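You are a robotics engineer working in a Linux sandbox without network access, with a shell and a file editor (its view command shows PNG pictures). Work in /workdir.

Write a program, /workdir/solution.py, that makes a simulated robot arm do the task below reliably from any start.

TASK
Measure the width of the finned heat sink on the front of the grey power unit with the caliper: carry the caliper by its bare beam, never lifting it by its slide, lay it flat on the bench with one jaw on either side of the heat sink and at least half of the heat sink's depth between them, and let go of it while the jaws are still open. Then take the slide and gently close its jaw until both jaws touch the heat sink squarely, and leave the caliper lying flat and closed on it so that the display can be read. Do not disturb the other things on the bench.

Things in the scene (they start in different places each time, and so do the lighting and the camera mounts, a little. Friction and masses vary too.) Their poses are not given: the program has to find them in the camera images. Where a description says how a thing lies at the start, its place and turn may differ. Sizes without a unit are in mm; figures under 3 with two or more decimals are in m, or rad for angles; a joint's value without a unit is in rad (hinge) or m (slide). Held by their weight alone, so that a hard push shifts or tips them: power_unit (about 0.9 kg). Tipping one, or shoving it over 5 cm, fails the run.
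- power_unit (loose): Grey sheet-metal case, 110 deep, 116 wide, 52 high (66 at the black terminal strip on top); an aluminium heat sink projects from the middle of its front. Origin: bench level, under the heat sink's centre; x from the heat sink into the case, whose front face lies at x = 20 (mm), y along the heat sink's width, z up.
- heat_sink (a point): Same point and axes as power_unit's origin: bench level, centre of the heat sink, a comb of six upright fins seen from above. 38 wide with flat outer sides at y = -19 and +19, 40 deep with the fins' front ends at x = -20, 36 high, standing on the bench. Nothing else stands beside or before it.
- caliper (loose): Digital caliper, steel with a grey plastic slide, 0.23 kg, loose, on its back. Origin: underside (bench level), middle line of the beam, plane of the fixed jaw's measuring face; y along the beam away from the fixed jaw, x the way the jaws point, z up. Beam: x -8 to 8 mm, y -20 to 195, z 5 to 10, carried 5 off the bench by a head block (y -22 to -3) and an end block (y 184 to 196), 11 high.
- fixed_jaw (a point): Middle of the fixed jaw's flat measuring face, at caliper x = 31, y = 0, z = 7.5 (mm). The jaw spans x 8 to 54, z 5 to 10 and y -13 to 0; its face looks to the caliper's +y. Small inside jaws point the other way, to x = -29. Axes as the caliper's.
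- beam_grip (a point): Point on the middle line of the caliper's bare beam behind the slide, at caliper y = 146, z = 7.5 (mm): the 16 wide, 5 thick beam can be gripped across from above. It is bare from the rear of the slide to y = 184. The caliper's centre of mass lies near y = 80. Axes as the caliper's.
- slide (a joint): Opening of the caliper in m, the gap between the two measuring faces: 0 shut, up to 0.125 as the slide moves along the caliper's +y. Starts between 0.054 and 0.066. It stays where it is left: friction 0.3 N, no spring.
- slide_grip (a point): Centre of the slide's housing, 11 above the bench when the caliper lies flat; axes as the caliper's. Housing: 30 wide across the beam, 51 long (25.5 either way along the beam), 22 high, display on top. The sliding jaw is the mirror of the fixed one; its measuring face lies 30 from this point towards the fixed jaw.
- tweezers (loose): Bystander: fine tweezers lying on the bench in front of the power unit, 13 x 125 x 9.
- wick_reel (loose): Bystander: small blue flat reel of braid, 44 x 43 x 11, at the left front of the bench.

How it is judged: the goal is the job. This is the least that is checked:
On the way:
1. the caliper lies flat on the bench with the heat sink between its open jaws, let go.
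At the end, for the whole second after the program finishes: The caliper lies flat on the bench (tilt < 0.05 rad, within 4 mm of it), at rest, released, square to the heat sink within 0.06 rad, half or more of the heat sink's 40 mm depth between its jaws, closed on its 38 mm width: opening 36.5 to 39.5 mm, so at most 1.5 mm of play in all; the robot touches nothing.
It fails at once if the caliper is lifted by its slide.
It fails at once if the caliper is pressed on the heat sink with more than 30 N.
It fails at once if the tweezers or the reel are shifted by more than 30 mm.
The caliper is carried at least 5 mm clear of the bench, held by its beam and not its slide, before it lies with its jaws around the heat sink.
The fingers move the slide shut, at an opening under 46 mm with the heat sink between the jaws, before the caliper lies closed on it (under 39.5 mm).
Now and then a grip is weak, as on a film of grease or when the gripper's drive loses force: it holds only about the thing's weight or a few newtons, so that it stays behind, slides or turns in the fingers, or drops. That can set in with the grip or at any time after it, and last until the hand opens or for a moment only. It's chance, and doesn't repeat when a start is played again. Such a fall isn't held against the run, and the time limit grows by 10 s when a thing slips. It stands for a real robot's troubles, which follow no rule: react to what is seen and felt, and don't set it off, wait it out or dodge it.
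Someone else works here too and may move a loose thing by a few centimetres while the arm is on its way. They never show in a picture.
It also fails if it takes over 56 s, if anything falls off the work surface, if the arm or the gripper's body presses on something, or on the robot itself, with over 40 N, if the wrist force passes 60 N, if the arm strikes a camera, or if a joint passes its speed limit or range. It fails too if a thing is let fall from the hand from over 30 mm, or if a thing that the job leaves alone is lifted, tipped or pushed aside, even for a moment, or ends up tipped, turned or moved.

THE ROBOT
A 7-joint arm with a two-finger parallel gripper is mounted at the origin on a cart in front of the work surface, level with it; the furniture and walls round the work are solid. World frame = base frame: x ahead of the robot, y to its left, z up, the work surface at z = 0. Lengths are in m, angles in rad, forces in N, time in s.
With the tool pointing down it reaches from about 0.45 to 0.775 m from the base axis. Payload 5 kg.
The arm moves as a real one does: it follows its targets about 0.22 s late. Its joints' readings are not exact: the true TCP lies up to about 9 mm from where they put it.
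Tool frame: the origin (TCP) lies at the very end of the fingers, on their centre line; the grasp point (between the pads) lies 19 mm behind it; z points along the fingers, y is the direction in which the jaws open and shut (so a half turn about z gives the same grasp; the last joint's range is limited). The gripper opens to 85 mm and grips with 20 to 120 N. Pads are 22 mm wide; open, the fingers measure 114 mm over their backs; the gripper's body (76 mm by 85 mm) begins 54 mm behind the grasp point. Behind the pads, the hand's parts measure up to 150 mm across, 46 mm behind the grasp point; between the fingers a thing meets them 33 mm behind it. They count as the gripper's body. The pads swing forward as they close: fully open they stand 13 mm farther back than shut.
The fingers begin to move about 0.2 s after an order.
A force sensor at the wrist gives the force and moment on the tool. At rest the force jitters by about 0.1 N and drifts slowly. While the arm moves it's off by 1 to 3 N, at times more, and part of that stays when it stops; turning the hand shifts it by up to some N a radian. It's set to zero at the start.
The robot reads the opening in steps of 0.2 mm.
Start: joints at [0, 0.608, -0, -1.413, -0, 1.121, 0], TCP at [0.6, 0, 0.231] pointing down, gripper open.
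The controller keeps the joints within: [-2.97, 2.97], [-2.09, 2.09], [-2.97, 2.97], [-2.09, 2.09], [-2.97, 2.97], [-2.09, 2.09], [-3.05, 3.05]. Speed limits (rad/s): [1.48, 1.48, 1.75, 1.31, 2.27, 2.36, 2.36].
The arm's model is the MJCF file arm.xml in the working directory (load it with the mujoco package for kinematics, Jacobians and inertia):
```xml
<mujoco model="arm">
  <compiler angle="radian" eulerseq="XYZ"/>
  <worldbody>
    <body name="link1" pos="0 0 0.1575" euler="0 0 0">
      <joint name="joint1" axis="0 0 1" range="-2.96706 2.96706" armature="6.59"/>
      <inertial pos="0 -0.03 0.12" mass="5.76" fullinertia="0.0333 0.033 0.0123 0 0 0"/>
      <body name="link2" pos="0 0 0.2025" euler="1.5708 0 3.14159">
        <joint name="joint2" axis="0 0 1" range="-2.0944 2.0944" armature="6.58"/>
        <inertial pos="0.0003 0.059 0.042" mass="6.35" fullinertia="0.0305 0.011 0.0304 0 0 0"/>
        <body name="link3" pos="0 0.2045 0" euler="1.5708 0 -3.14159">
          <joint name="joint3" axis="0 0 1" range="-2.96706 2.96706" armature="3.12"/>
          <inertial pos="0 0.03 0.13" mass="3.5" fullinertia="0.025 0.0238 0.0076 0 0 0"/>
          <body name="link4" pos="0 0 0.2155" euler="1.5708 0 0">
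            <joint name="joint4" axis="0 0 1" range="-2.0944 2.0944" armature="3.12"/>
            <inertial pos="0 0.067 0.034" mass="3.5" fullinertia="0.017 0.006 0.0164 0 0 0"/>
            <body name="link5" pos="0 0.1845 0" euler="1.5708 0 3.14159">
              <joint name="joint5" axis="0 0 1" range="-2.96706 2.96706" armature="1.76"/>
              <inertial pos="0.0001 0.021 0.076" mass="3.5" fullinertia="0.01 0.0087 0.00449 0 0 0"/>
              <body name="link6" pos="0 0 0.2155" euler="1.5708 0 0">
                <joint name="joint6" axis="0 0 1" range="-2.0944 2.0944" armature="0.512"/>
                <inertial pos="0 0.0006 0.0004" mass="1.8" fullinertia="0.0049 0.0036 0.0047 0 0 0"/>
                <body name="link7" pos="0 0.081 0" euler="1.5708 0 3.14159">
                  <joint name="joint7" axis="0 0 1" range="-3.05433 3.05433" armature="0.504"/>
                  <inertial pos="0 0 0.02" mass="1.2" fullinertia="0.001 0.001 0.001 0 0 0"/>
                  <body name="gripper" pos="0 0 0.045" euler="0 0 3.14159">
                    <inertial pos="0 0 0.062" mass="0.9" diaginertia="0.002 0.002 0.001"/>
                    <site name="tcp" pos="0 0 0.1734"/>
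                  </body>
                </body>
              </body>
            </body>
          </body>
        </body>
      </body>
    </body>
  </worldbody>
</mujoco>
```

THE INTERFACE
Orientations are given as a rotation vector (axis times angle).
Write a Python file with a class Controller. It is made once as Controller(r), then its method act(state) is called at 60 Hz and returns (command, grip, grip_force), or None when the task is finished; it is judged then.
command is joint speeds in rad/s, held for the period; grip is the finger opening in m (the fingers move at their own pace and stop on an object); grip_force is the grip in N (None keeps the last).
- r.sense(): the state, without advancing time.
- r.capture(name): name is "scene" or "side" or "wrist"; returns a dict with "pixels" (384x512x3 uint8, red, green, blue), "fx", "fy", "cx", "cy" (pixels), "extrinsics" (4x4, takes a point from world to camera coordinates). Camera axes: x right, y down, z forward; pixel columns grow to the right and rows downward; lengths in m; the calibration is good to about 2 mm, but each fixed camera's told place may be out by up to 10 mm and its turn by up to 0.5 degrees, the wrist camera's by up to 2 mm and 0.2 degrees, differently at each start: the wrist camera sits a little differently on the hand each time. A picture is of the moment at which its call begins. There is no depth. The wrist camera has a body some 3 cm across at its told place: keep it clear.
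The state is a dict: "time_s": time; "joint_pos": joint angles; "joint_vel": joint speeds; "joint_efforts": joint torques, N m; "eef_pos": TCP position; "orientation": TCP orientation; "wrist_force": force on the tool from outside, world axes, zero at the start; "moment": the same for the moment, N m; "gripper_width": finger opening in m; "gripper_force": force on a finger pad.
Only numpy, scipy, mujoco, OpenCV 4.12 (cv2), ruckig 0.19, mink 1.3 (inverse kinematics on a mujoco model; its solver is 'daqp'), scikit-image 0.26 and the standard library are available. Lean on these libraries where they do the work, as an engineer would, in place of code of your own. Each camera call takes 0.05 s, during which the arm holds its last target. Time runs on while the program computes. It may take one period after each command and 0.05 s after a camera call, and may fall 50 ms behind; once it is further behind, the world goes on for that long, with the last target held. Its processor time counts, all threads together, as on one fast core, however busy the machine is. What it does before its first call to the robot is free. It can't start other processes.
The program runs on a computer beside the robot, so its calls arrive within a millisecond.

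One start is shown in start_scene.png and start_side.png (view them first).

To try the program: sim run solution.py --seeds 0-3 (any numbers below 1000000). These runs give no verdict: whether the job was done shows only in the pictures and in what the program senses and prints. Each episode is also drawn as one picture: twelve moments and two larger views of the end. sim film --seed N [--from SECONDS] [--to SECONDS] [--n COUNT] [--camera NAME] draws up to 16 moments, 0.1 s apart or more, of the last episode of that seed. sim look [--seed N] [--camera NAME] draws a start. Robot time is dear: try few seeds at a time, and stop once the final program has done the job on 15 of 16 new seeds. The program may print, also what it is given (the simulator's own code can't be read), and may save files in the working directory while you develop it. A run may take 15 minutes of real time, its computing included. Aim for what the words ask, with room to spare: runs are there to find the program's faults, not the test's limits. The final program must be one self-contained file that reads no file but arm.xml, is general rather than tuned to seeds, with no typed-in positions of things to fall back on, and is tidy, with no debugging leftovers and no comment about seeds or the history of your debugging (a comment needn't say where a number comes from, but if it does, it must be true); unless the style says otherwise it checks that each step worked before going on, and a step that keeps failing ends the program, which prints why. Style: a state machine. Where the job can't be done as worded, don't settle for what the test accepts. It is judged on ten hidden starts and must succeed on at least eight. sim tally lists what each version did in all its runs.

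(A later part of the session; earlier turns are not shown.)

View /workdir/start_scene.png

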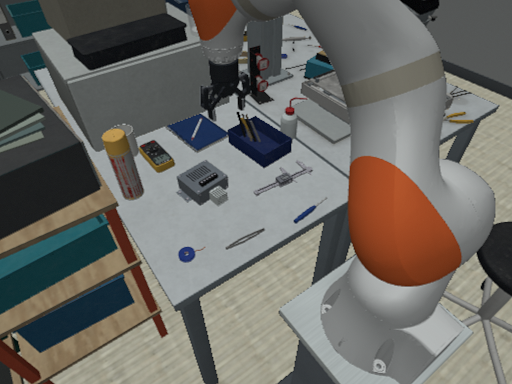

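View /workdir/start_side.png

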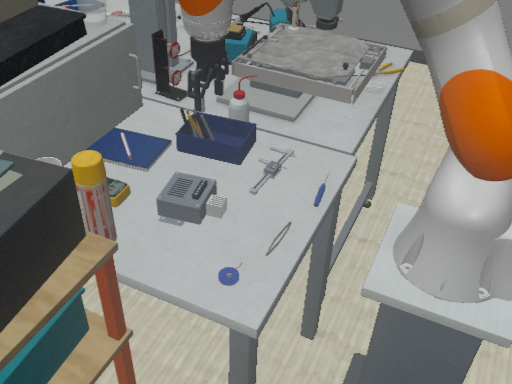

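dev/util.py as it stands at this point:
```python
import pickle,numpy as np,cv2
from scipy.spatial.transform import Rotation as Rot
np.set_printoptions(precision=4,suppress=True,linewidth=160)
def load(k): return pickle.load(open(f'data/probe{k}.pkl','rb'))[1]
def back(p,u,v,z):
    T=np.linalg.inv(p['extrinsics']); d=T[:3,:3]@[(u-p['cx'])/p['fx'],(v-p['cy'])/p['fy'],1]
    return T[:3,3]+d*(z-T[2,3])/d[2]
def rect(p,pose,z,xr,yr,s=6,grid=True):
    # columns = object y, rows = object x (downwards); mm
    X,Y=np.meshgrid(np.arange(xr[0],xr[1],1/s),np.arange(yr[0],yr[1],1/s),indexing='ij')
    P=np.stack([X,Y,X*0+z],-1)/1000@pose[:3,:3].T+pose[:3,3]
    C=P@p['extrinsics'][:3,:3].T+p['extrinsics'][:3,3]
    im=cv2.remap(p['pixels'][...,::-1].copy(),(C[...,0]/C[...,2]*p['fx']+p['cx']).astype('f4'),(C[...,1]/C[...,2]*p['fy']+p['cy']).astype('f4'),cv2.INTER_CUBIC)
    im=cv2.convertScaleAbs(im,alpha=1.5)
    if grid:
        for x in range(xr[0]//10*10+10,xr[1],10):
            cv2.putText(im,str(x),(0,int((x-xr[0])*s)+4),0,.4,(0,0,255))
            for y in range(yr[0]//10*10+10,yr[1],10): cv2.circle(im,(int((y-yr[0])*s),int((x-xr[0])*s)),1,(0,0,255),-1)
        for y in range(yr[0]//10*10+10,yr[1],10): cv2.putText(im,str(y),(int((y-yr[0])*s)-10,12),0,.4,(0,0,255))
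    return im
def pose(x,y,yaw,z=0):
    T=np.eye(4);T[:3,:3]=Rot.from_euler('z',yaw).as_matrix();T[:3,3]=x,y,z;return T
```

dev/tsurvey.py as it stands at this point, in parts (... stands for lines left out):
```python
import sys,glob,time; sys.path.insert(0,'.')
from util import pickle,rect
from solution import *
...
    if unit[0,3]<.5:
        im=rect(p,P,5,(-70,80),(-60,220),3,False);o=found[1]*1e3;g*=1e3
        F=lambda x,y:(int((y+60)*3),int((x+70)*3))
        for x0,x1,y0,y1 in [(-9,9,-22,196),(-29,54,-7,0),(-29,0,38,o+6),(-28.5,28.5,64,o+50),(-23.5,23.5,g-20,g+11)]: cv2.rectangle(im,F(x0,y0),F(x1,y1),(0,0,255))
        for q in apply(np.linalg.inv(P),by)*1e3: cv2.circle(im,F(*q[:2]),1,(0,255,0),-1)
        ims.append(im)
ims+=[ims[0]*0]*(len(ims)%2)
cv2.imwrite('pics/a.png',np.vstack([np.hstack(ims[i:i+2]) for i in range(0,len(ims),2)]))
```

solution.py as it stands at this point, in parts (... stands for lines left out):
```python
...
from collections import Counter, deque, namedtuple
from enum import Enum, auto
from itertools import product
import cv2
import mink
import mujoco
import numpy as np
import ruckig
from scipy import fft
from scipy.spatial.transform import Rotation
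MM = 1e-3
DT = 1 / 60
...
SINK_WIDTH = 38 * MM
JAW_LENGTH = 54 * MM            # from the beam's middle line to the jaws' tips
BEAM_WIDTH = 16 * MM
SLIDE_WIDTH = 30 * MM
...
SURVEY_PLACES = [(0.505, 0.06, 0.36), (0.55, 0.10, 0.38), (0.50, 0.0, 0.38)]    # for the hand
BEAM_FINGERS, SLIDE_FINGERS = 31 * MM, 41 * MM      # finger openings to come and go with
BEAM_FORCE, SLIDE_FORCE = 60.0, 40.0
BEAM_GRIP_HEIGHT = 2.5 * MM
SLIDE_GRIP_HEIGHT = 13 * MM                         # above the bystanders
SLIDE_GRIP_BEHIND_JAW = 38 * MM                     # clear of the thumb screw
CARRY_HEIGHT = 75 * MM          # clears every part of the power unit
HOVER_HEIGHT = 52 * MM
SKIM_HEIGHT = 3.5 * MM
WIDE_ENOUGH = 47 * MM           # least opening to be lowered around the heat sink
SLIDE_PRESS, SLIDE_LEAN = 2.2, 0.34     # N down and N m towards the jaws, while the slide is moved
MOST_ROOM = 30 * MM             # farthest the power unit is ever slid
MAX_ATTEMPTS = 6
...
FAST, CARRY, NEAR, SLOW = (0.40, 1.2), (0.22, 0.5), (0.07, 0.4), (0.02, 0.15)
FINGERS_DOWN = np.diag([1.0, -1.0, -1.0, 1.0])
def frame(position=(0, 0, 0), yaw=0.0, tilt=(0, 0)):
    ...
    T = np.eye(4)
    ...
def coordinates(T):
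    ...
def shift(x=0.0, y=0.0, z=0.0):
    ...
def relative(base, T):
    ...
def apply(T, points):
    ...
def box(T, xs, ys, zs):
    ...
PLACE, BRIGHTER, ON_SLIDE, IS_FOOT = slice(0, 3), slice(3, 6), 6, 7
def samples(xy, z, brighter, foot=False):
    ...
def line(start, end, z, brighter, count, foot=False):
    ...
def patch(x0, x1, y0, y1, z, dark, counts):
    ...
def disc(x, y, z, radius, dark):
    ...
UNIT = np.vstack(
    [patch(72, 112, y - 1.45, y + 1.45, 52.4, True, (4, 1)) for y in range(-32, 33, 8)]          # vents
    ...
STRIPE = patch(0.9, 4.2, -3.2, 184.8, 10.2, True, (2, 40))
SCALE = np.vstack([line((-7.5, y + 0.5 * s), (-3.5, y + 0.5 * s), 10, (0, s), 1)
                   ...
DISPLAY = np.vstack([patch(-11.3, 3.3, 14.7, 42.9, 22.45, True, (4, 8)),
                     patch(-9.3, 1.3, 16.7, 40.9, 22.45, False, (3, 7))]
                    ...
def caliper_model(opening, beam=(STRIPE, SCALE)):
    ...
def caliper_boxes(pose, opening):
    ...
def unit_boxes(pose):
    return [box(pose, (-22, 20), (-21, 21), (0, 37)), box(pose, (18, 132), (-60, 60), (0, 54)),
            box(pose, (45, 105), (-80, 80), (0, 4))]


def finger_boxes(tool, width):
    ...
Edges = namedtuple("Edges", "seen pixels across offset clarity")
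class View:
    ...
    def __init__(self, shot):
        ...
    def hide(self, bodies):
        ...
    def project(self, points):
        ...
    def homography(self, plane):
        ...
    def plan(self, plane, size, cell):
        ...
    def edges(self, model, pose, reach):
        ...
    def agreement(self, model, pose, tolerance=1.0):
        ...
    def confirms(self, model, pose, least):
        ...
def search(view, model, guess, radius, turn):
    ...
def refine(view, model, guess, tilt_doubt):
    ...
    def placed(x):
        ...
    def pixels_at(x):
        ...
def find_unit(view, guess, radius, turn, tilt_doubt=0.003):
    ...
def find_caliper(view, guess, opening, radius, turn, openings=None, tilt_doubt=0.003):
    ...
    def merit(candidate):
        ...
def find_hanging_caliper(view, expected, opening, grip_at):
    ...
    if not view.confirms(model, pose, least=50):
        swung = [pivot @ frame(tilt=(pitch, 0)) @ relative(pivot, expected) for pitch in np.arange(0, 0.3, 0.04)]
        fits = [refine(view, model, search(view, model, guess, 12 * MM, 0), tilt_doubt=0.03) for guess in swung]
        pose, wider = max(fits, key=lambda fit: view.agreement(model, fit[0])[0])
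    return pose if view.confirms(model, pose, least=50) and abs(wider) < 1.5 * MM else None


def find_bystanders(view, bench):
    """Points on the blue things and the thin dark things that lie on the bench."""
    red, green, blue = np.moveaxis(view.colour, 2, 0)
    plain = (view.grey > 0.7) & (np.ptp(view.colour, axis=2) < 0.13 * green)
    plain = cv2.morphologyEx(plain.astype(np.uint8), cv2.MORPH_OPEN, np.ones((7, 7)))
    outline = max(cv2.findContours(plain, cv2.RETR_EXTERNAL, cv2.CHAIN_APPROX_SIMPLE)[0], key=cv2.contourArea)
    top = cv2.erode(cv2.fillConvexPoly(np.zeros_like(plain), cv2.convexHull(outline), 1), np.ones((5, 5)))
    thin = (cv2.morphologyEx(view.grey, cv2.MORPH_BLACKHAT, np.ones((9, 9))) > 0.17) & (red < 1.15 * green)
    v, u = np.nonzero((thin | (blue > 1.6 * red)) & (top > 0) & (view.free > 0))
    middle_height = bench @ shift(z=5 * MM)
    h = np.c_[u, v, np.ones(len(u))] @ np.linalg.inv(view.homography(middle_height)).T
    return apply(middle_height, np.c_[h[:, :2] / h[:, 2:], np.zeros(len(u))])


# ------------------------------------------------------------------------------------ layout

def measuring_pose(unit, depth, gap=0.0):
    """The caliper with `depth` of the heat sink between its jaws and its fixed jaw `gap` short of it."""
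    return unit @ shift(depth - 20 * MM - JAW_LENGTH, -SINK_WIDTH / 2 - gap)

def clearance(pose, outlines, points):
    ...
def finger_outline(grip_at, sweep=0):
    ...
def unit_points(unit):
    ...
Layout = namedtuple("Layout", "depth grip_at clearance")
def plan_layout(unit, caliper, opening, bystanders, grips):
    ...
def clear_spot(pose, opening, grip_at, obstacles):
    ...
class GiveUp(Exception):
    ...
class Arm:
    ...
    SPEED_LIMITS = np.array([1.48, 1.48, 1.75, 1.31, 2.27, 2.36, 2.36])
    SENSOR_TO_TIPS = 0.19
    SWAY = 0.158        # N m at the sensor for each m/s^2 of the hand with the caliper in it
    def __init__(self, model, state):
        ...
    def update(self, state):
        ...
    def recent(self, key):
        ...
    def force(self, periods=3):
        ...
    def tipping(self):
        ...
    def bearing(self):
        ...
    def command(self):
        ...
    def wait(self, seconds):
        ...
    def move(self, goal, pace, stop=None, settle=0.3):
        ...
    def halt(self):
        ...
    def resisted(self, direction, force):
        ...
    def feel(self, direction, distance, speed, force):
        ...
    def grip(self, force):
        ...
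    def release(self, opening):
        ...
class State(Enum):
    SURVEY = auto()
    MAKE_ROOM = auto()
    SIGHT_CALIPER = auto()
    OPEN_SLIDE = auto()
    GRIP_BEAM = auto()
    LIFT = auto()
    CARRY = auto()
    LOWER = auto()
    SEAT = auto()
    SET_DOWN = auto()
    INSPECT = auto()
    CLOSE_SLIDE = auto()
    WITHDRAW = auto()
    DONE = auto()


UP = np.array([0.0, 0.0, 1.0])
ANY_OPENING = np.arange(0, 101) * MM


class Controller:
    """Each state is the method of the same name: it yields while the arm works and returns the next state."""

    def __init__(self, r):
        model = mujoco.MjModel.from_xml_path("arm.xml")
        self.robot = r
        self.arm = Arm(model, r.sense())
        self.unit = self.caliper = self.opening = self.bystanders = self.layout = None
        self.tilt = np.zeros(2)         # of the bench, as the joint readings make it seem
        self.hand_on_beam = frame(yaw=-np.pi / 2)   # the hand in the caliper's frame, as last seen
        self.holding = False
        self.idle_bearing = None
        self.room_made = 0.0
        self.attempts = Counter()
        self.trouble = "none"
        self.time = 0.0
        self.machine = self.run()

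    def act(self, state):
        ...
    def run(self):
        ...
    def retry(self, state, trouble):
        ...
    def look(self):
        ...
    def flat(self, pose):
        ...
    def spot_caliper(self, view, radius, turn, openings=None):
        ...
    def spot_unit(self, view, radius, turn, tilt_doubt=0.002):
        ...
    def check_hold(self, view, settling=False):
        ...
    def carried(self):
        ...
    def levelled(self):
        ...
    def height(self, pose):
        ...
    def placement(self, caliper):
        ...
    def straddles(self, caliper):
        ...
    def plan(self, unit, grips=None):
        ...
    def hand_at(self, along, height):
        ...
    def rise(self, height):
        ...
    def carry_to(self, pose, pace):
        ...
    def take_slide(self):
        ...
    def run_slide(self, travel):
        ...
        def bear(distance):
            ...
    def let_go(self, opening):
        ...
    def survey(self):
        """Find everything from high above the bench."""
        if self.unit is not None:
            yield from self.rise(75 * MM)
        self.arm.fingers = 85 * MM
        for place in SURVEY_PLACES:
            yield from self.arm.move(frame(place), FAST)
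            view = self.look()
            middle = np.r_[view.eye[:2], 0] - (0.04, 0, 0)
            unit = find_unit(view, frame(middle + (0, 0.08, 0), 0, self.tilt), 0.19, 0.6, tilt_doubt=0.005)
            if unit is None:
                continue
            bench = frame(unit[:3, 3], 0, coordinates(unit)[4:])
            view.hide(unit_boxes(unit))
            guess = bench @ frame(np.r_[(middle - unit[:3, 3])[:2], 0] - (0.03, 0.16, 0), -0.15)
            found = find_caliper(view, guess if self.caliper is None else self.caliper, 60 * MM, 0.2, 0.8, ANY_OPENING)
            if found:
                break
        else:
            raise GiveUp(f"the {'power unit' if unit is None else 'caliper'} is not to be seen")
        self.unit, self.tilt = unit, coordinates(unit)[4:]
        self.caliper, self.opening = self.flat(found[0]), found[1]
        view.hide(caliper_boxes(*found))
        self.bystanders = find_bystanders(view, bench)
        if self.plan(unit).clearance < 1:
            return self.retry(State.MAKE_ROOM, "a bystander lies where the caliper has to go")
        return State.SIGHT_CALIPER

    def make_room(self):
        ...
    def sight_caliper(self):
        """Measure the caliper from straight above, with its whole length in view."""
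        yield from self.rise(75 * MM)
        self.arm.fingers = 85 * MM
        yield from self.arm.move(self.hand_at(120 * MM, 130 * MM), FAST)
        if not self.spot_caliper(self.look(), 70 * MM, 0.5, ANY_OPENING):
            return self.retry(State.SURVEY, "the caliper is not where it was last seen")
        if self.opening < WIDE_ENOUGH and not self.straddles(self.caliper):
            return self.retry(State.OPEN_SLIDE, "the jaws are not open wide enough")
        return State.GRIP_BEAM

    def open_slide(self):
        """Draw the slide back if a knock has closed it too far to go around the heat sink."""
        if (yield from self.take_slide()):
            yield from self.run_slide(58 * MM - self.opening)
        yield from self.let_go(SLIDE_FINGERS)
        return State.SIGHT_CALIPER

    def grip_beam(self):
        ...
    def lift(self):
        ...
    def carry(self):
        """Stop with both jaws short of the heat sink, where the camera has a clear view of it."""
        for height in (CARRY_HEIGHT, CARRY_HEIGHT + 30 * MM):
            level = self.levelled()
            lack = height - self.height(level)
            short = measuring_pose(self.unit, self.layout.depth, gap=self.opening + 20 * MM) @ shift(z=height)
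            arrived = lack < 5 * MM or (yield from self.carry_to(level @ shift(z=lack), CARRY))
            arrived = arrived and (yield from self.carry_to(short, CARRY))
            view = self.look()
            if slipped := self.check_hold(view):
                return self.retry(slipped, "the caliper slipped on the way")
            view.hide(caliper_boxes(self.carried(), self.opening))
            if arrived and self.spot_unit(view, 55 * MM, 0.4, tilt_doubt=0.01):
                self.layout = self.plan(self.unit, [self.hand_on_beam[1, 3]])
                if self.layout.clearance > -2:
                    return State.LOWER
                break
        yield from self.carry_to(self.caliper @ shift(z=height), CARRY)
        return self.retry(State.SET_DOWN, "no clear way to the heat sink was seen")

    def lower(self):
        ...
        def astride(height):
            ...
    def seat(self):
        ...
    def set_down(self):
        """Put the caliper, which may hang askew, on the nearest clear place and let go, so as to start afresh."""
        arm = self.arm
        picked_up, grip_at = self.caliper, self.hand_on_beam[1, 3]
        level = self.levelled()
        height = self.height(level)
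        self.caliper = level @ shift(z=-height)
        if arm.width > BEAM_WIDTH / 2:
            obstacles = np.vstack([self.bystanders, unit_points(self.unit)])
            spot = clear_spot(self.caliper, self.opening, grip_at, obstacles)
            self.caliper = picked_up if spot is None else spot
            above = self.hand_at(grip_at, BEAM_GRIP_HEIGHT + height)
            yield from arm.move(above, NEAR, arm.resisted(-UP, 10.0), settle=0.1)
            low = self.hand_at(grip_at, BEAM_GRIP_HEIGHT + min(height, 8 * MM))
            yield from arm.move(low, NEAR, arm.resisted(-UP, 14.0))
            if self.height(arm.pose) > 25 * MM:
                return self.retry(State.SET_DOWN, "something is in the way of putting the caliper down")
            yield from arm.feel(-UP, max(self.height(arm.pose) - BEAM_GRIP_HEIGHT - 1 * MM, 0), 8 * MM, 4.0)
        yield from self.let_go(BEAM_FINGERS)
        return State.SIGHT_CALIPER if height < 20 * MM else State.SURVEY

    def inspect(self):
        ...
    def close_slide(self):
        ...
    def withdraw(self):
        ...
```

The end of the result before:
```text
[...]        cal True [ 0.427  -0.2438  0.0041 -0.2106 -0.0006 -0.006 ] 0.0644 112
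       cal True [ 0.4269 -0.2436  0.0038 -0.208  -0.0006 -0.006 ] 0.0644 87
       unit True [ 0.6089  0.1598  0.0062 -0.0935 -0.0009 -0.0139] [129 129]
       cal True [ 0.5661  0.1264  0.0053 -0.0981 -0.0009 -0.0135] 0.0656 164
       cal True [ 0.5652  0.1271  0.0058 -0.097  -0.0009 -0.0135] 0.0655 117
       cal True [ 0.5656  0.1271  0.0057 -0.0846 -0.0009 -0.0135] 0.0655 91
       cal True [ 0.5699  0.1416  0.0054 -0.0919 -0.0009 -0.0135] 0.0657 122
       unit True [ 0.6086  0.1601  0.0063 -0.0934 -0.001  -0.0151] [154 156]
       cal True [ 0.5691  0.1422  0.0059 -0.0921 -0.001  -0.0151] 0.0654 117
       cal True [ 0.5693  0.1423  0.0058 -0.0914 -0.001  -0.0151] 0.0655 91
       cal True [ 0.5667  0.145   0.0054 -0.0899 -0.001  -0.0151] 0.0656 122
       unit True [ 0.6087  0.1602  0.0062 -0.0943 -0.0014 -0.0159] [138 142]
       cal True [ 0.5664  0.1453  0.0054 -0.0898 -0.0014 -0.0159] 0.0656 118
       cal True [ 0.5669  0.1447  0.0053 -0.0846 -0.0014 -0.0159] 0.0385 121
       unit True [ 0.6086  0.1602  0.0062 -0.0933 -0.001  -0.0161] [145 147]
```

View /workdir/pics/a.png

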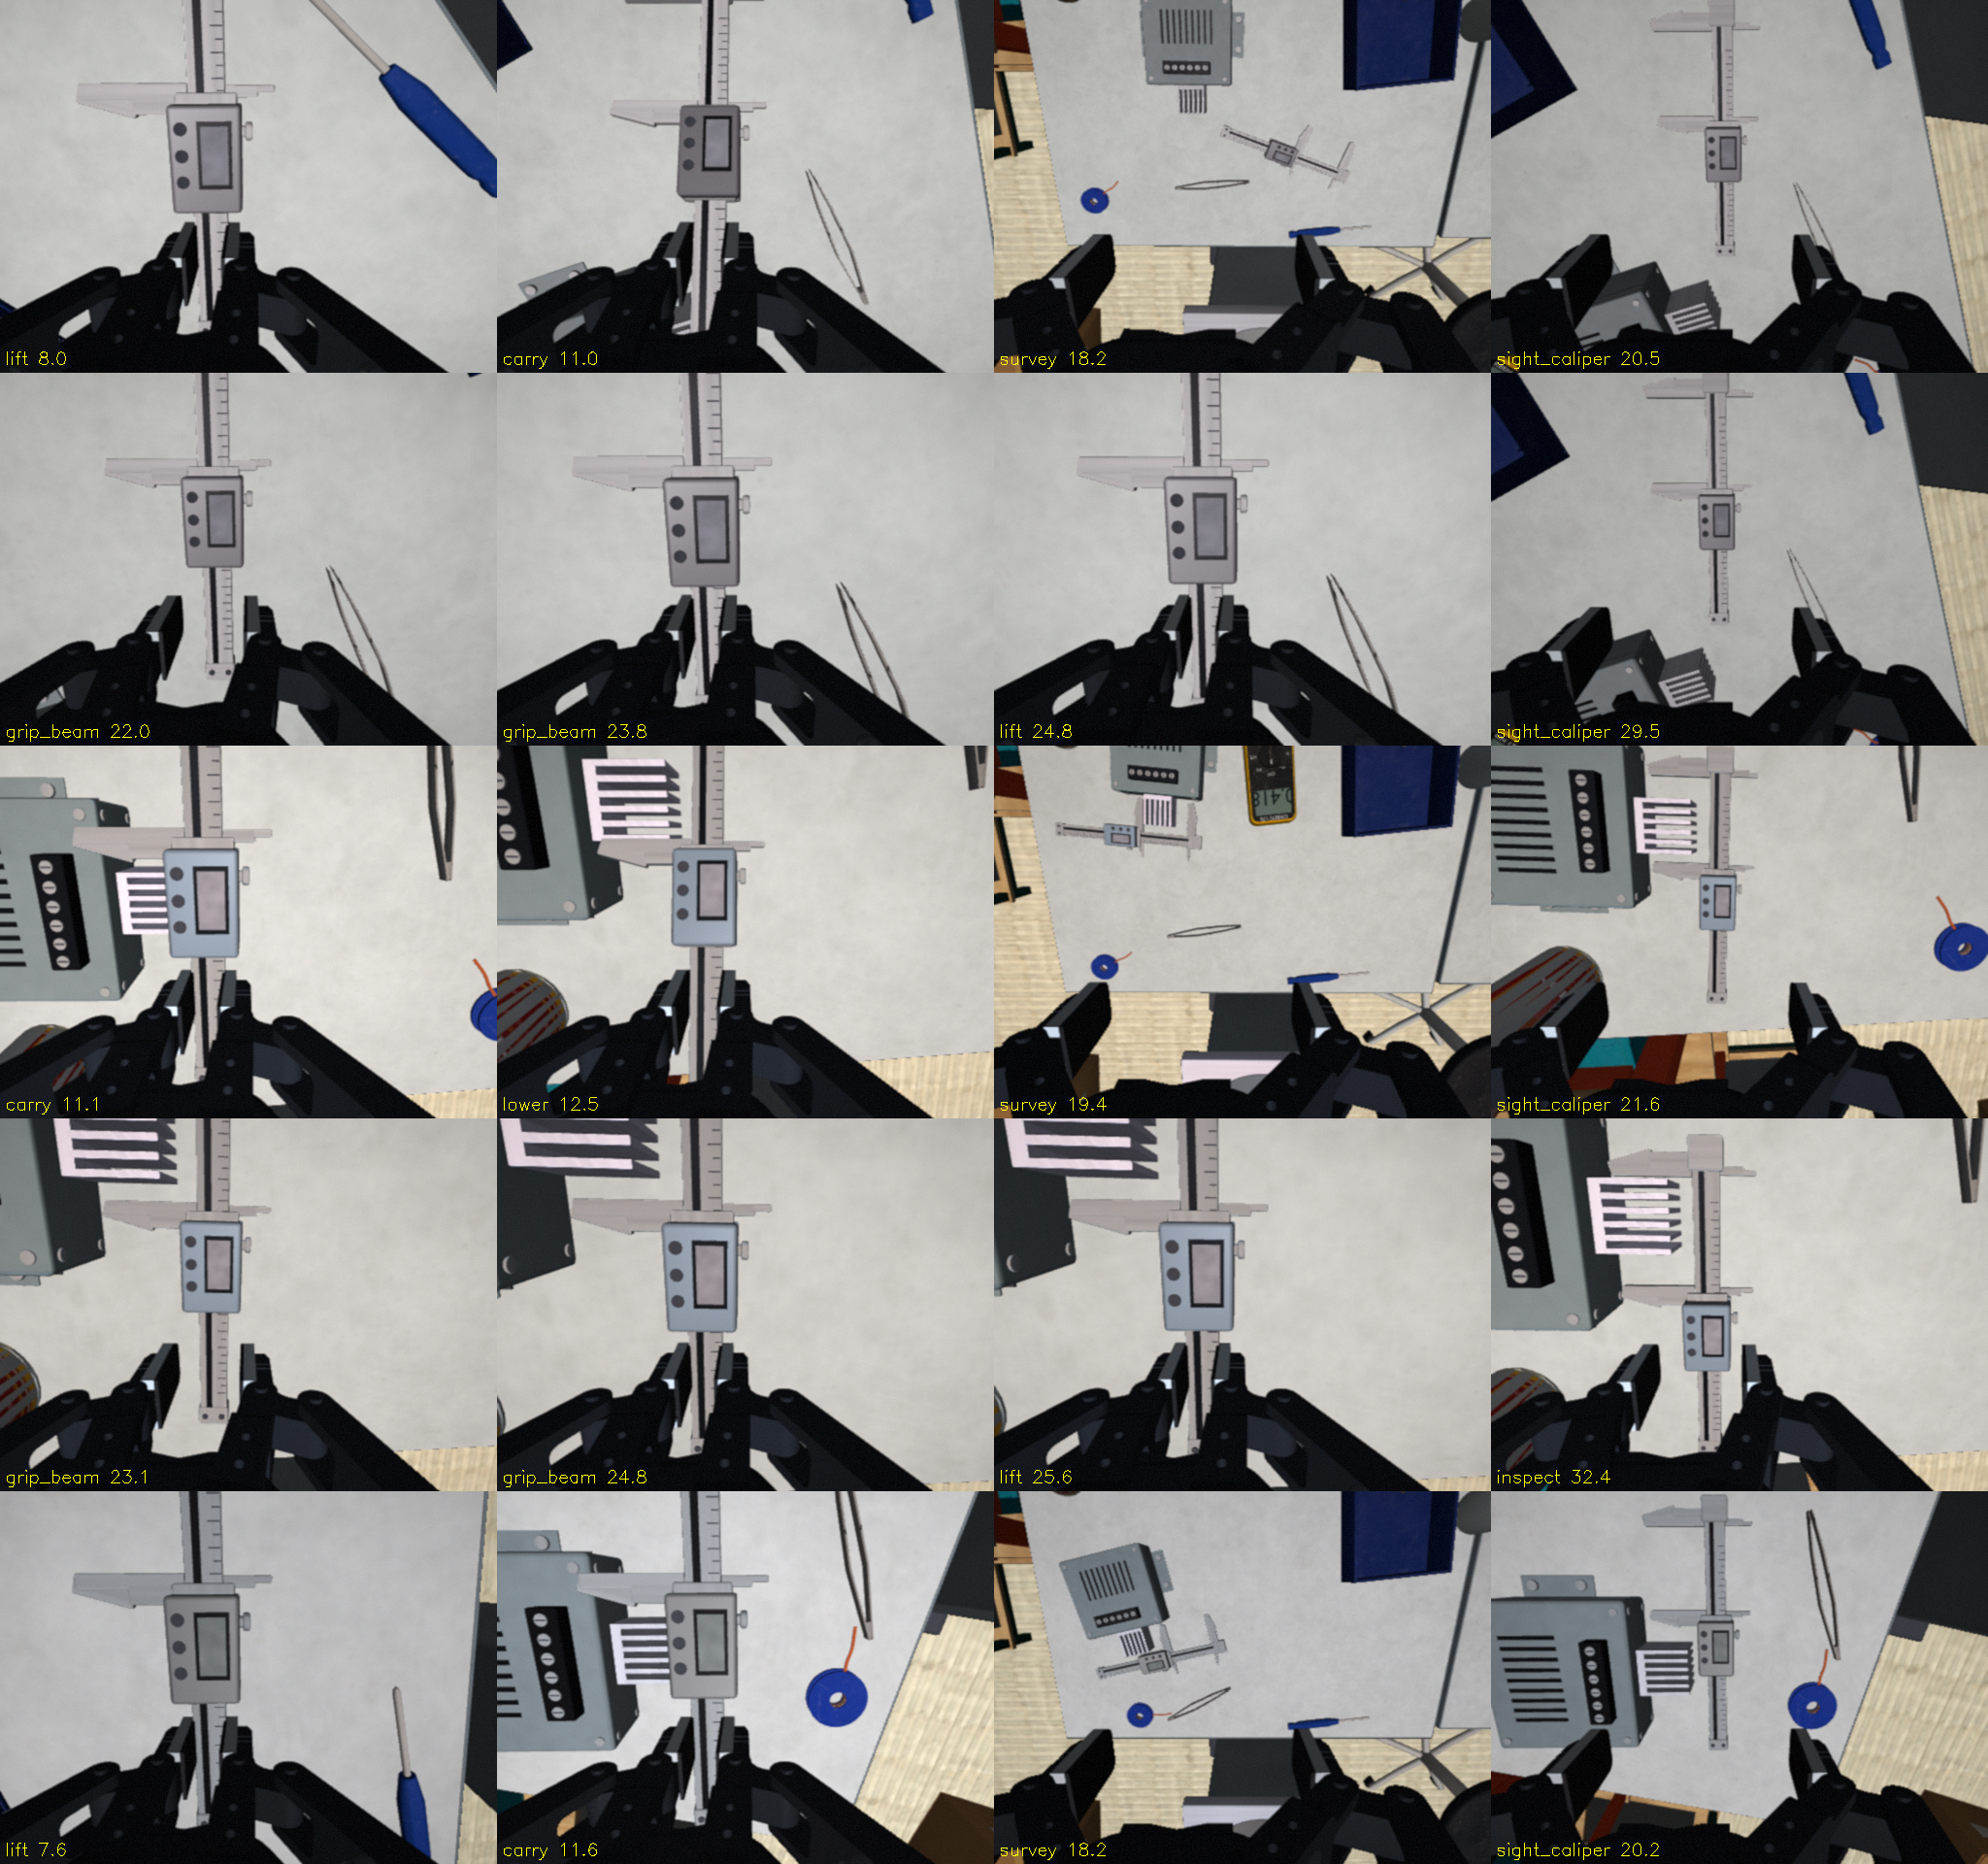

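```bash
cd /workdir; python - <<'E'
s=open('solution.py').read()
def rep(a,b):
    global s
    assert s.count(a)==1,a
    s=s.replace(a,b)
a=s.index("def find_bystanders(");b=s.index("    middle_height = bench")
s=s[:a]+'''def find_bystanders(view, bench):
    """Points on whatever lies on the plain grey bench: coloured or dark bodies, and thin grey ones."""
    def without_specks(mask, size):
        return cv2.morphologyEx(mask.astype(np.uint8), cv2.MORPH_OPEN, np.ones((size, size)))

    red, green, _ = np.moveaxis(view.colour, 2, 0)
    colourful = np.ptp(view.colour, axis=2) / (green + 1)
    plain = without_specks((view.grey > 0.7) & (colourful < 0.13), 7)
    outline = max(cv2.findContours(plain, cv2.RETR_EXTERNAL, cv2.CHAIN_APPROX_SIMPLE)[0], key=cv2.contourArea)
    top = cv2.erode(cv2.fillConvexPoly(np.zeros_like(plain), cv2.convexHull(outline), 1), np.ones((5, 5)))
    bodies = without_specks((colourful > 0.5) | (view.grey < 0.4), 5) > 0
    thin = (cv2.morphologyEx(view.grey, cv2.MORPH_BLACKHAT, np.ones((9, 9))) > 0.14) & (red < 1.15 * green)
    found = ((bodies | thin) & (top > 0) & (view.free > 0)).astype(np.uint8)
    v, u = np.nonzero(found & (cv2.boxFilter(found, -1, (7, 7), normalize=False) >= 6))
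'''+s[b:]
rep("""        if self.opening < WIDE_ENOUGH and""","""        if np.linalg.norm(self.caliper[:2, 3] - self.unit[:2, 3]) < 80 * MM:
            self.spot_unit(view, 15 * MM, 0.1)
        if self.opening < WIDE_ENOUGH and""")
rep("""        if not self.spot_caliper(self.look(), 70 * MM, 0.5, ANY_OPENING):""","""        view = self.look()
        if not self.spot_caliper(view, 70 * MM, 0.5, ANY_OPENING):""")
rep("""            above = self.hand_at(grip_at, BEAM_GRIP_HEIGHT + height)
            yield from arm.move(above, NEAR, arm.resisted(-UP, 10.0), settle=0.1)
            low = self.hand_at(grip_at, BEAM_GRIP_HEIGHT + min(height, 8 * MM))
""","""            resting = np.clip(self.hand_on_beam[2, 3], BEAM_GRIP_HEIGHT, 9 * MM)
            above = self.hand_at(grip_at, max(self.height(arm.pose), resting))
            yield from arm.move(above, NEAR, arm.resisted(-UP, 10.0), settle=0.1)
            low = self.hand_at(grip_at, min(self.height(arm.pose), resting + 6 * MM))
""")
rep("max(self.height(arm.pose) - BEAM_GRIP_HEIGHT - 1 * MM, 0), 8 * MM, 4.0)","max(self.height(arm.pose) - resting - 1.5 * MM, 0), 6 * MM, 4.0)")
rep("""        return State.SIGHT_CALIPER if height < 20""","""        self.hand_on_beam = ASTRIDE_BEAM
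        return State.SIGHT_CALIPER if height < 20""")
rep("self.hand_on_beam = frame(yaw=-np.pi / 2)   # the hand","self.hand_on_beam = ASTRIDE_BEAM    # the hand")
rep("ANY_OPENING = np","ASTRIDE_BEAM = frame(yaw=-np.pi / 2)    # the fingers close across the beam, the camera is on the jaws' side\nANY_OPENING = np")
open('solution.py','w').write(s)
E
cat > dev/tsurvey.py <<'E'
import sys,glob,time; sys.path.insert(0,'.')
from util import pickle,rect
from solution import *
ims=[]
P=[pickle.load(open(f,'rb'))[1][0] for f in sorted(glob.glob('data/sv_*'))+sorted(glob.glob('data/run_*'))]
for n,p in enumerate(P):
    st=p['st']
    tool=np.eye(4);tool[:3,:3]=Rotation.from_rotvec(st['orientation']).as_matrix();tool[:3,3]=st['eef_pos']
    view=View(p);view.hide(finger_boxes(tool,.085))
    in_view=np.r_[view.eye[:2],0]-(.03,.01,0)
    unit=find_unit(view,frame(in_view+(0,.08,0)),.19,.6,.005)
    tilt=coordinates(unit)[4:];bench=frame(unit[:3,3],0,tilt);view.hide(unit_boxes(unit))
    guess = bench @ frame(np.r_[in_view[:2] - unit[:2, 3], 0] - (0.03, 0.16, 0), -0.15)
    found=find_caliper(view,guess,.06,.2,.8,ANY_OPENING)
    view.hide(caliper_boxes(*found));by=find_bystanders(view,bench)
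    L=plan_layout(unit,found[0],found[1],by,np.arange(found[1]+.073,.169,.004));print(n,'%.1f %.0f %.0f'%(L[0]*1e3,L[1]*1e3-found[1]*1e3,L[2]),end=' | ')
    im=p['pixels'][...,::-1].copy();u,v=view.project(by).round().astype(int).T;im[v,u]=(0,255,0);ims.append(im[:270])
ims=ims[3:5]+ims[9:12]+ims[13:14]+ims[19:20]+ims[22:];ims=ims[:20];ims+=[ims[0]*0]*(-len(ims)%4)
cv2.imwrite('pics/a.png',np.vstack([np.hstack(ims[i:i+4]) for i in range(0,len(ims),4)]))
E
python dev/tsurvey.py
```

View /workdir/pics/a.png

```text
0 32.5 77 84 | 1 32.5 77 57 | 2 32.5 77 89 | 3 37.0 105 -4 | 4 37.0 77 -8 | 5 32.5 77 84 | 6 32.5 77 91 | 7 32.5 77 49 | 8 32.5 77 53 | 9 32.5 77 108 | 10 37.0 77 -14 | 11 37.0 77 -8 | 12 32.5 77 59 | 13 32.5 77 43 | 14 32.5 77 8 | 15 32.5 77 27 | 16 32.5 77 57 | 17 32.5 77 111 | 18 32.5 77 102 | 19 32.5 77 82 | 20 32.5 77 117 | 21 32.5 77 36 | 22 32.5 77 43 | 23 32.5 77 100 | 24 29.5 77 -14 | 25 37.0 105 -5 | 26 37.0 77 -8 | 27 35.5 77 -8 | 28 32.5 77 35 | 29 32.5 77 12 | 30 32.5 77 72 | 31 32.5 77 66 | 32 32.5 77 54 | 33 32.5 77 57 | 34 32.5 77 88 | 35 32.5 77 73 |
```

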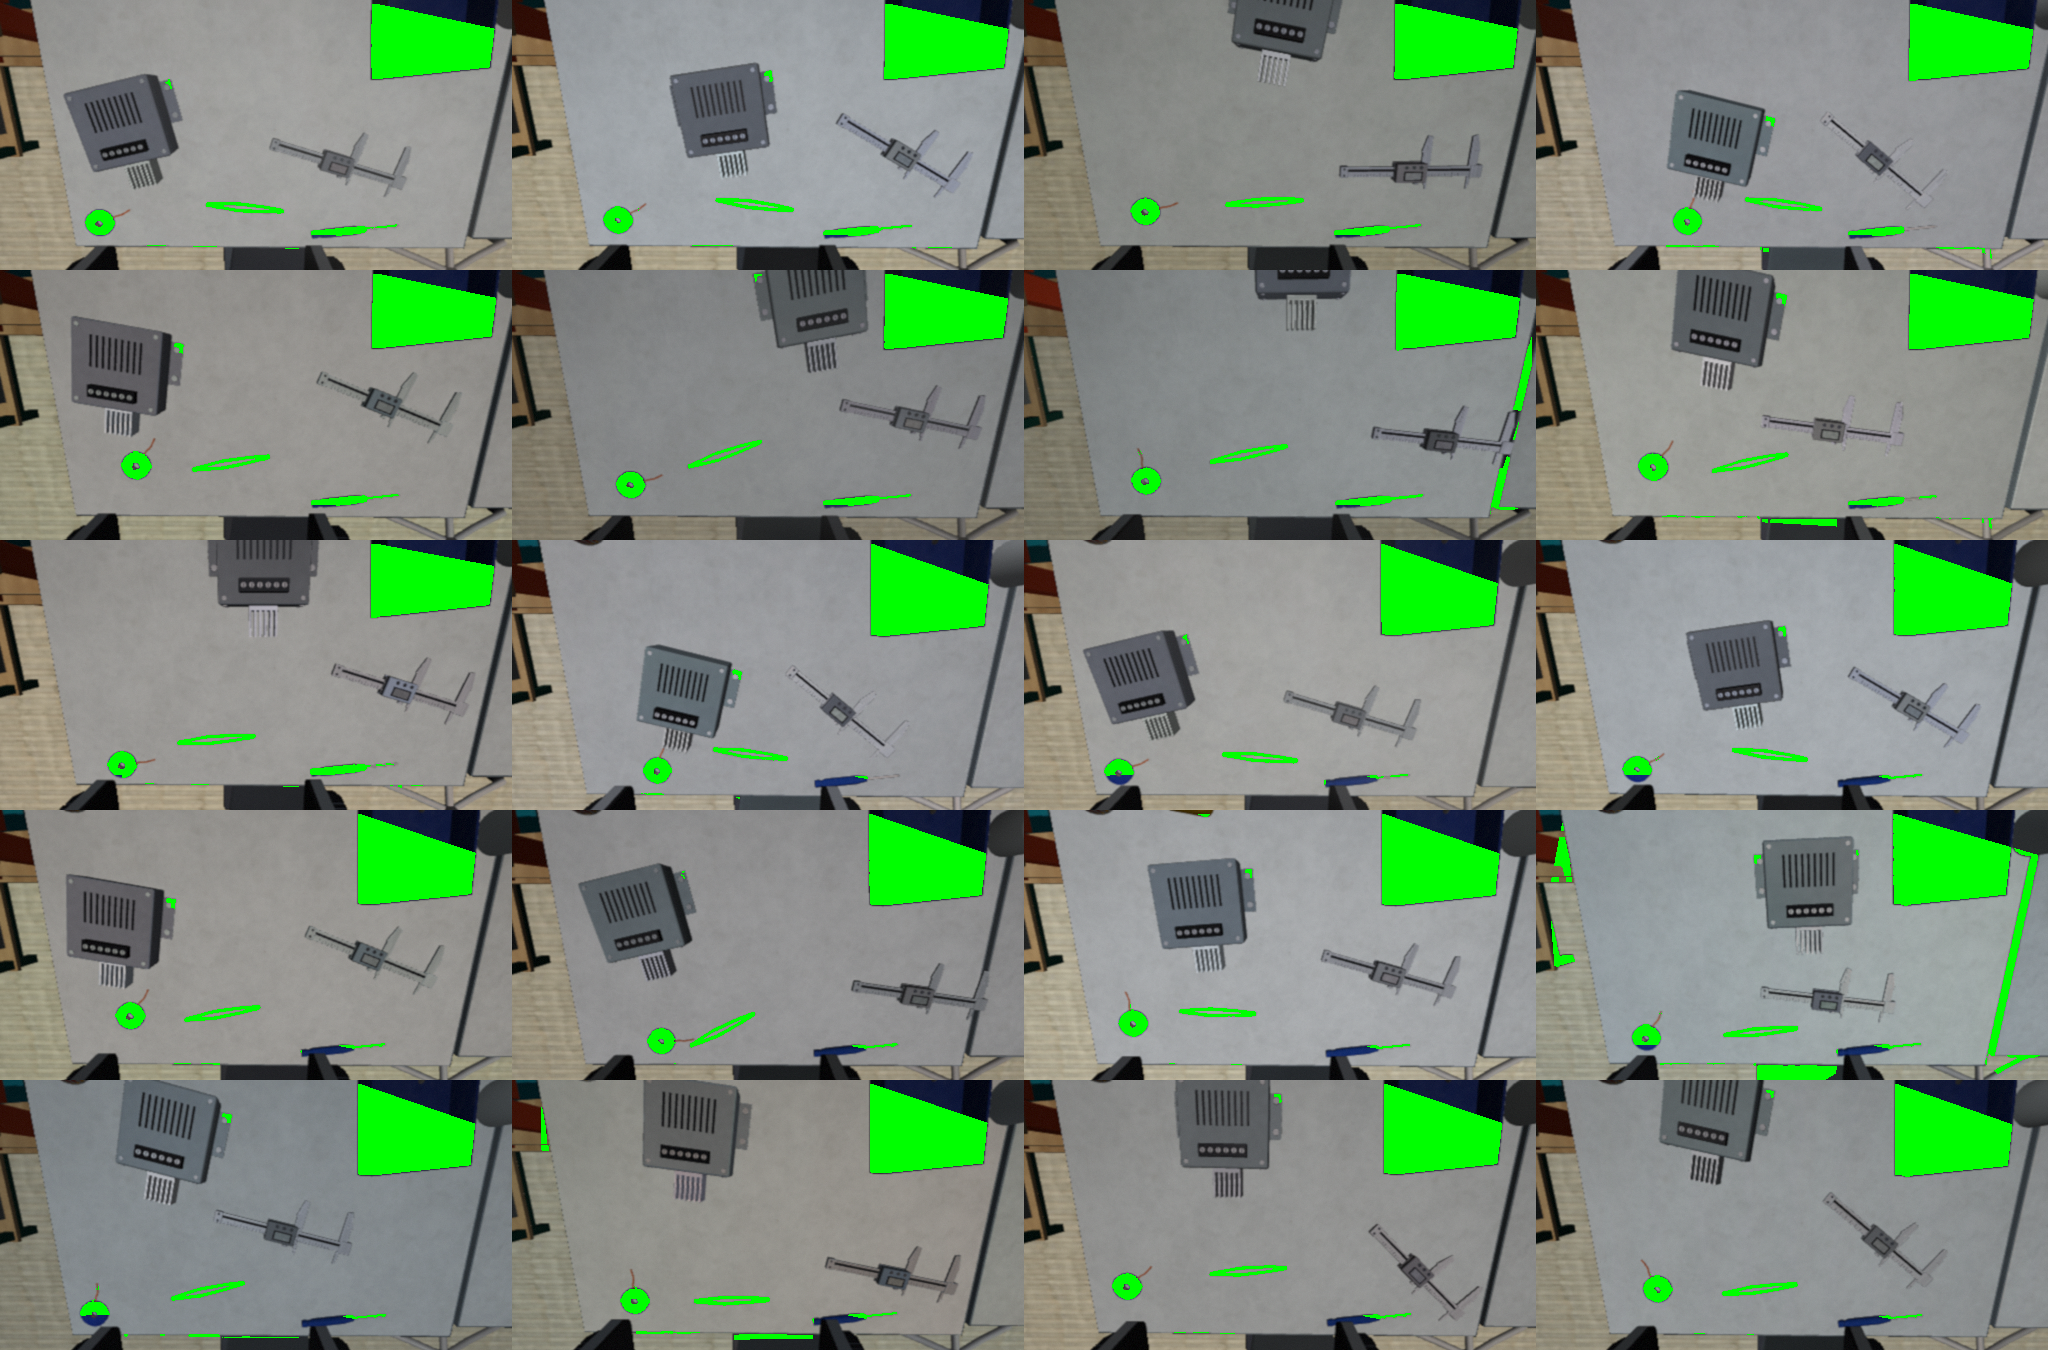

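```bash
cd /workdir; python - <<'E'
s=open('solution.py').read()
def rep(a,b):
    global s
    assert s.count(a)==1,a
    s=s.replace(a,b)
rep("""    red, green, _ = np.moveaxis(view.colour, 2, 0)
    colourful = np.ptp(view.colour, axis=2) / (green + 1)
    plain = without_specks((view.grey > 0.7) & (colourful < 0.13), 7)""","""    colour = view.colour / np.median(view.colour[:240:4, 100:400:4], axis=(0, 1))   # mostly bench, so white
    red, green, _ = np.moveaxis(colour, 2, 0)
    colourful = np.ptp(colour, axis=2) / (green + 0.01)
    plain = without_specks((view.grey > 0.7) & (cv2.blur(colourful, (3, 3)) < 0.08), 11)""")
rep("(red < 1.15 * green)","(red < 1.13 * green)")
rep("box(pose, (45, 105), (-80, 80), (0, 4))","box(pose, (45, 118), (-82, 82), (0, 5))")
open('solution.py','w').write(s)
E
python dev/tsurvey.py
cp dev/wrap.py dev/f_g.py; cat >> dev/f_g.py <<'E'

class Base(Controller): pass
class Controller(Base):
    done=False
    def act(s,st):
        if s.name=='lift' and not s.done: s.done=True; s.unit=s.unit@S.frame((.025,-.022,0),.12)
        return super().act(st)
E
cp dev/wrap.py dev/f_h.py; cat >> dev/f_h.py <<'E'

class Base(Controller): pass
class Controller(Base):
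    def __init__(s,r):
        super().__init__(r); S.WIDE_ENOUGH=.07; f=s.run_slide
        def g(t):
            if s.name=='open_slide' and s.attempts[S.State.OPEN_SLIDE]==1: t=.043-s.opening; S.WIDE_ENOUGH=.047
            return (yield from f(t))
        s.run_slide=g
E
sim run dev/f_g.py --seeds 36 | grep -v -e "cal True" -e "held None"; sim run dev/f_h.py --seeds 37 | grep -v -e "unit True" -e "held None"
```

View /workdir/pics/a.png

```text
0 32.5 77 84 | 1 32.5 77 57 | 2 32.5 77 89 | 3 37.0 105 -4 | 4 37.0 77 -8 | 5 32.5 77 84 | 6 32.5 77 91 | 7 32.5 77 49 | 8 32.5 77 53 | 9 32.5 77 108 | 10 37.0 77 -14 | 11 37.0 77 -8 | 12 32.5 77 59 | 13 32.5 77 43 | 14 32.5 77 8 | 15 32.5 77 27 | 16 32.5 77 57 | 17 32.5 77 111 | 18 32.5 77 102 | 19 32.5 77 82 | 20 32.5 77 117 | 21 32.5 77 36 | 22 32.5 77 43 | 23 32.5 77 100 | 24 29.5 77 -14 | 25 37.0 105 -5 | 26 37.0 77 -8 | 27 35.5 77 -8 | 28 32.5 77 35 | 29 32.5 77 13 | 30 32.5 77 72 | 31 32.5 77 66 | 32 32.5 77 94 | 33 32.5 77 57 | 34 32.5 77 88 | 35 32.5 77 73 | seed 36: ran (38.88 s, 1.03 s of it while the program computed)
  peaks (forces smoothed over 0.04 s; joint_speed as a share of its limit): {'wrist_N': 13.54, 'joint_speed': 0.55}
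  printed:
    [0.0] survey
    1.1 s: a bystander lies where the caliper has to go; next MAKE_ROOM
    [1.1] make_room
       unit True [ 0.438   0.083   0.0025 -0.0487 -0.0001 -0.0123] [209 243]
    7.2 s: slid the power unit back by about 27 mm
    [7.2] survey
    [9.4] sight_caliper
    [11.8] grip_beam
    [15.1] lift
    [16.1] carry
       unit True [ 0.4625  0.0831  0.0028 -0.0483 -0.0028 -0.0137] [129 130]
    [19.3] lower
       unit True [ 0.4623  0.0842  0.0028 -0.0492 -0.0027 -0.0137] [67 71]
    [22.1] seat
    [27.1] inspect
       unit True [ 0.4624  0.0839  0.0028 -0.049  -0.0027 -0.0138] [130 154]
    28.2 s: opening 57.4 mm, gap at the fixed jaw -0.0 mm, depth 35.8 mm, skew 0.001 rad, tilt 0.007 rad
    [28.2] close_slide
    [35.4] inspect
       unit True [ 0.4623  0.0839  0.0029 -0.0487 -0.0025 -0.0141] [140 154]
    36.4 s: opening 38.5 mm, gap at the fixed jaw -0.0 mm, depth 35.8 mm, skew -0.001 rad, tilt 0.009 rad
    [36.4] withdraw
    Done: the caliper lies closed on the heat sink, opening 38.5 mm.
    saved 0.439_0.081
seed 36 drawn, picture: /workdir/pics/film_52_36.png
1 run
seed 37: ran (46.67 s, 0.78 s of it while the program computed)
  peaks (forces smoothed over 0.04 s; joint_speed as a share of its limit): {'wrist_N': 12.49, 'joint_speed': 0.55}
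  printed:
    [0.0] survey
    [1.1] sight_caliper
       cal True [ 0.4031 -0.2314  0.0015 -0.5724  0.0028 -0.0017] 0.0568 164
    3.6 s: the jaws are not open wide enough; next OPEN_SLIDE
    [3.6] open_slide
       cal True [ 0.4034 -0.2306  0.0015 -0.5702  0.0028 -0.0017] 0.0567 113
    [9.8] sight_caliper
       cal True [ 0.4031 -0.2312  0.0015 -0.5708  0.0028 -0.0017] 0.0433 162
    11.4 s: the jaws are not open wide enough; next OPEN_SLIDE
    [11.4] open_slide
       cal True [ 0.4034 -0.2308  0.0011 -0.5693  0.0028 -0.0017] 0.0434 103
    [17.7] sight_caliper
       cal True [ 0.4031 -0.2313  0.0016 -0.5701  0.0028 -0.0017] 0.0579 164
    [19.3] grip_beam
       cal True [ 0.4034 -0.2302  0.002  -0.5694  0.0028 -0.0017] 0.0576 117
       cal True [ 0.4035 -0.23    0.0012 -0.5676  0.0028 -0.0017] 0.0578 90
    [22.5] lift
    [23.5] carry
    [26.6] lower
    [29.3] seat
    [34.7] inspect
       cal True [ 0.5061  0.0375  0.0024  0.1003 -0.0038 -0.0107] 0.0577 121
    35.7 s: opening 57.7 mm, gap at the fixed jaw 0.1 mm, depth 32.4 mm, skew 0.001 rad, tilt 0.005 rad
    [35.7] close_slide
       cal True [ 0.506   0.0379  0.0028  0.1003 -0.0034 -0.0119] 0.0576 115
    [43.2] inspect
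       cal True [ 0.5061  0.0376  0.0025  0.1005 -0.0034 -0.0119] 0.0384 121
    44.1 s: opening 38.4 mm, gap at the fixed jaw -0.1 mm, depth 32.3 mm, skew 0.000 rad, tilt 0.009 rad
    [44.1] withdraw
    Done: the caliper lies closed on the heat sink, opening 38.4 mm.
    saved 0.547_0.057
seed 37 drawn, picture: /workdir/pics/film_53_37.png
1 run
```

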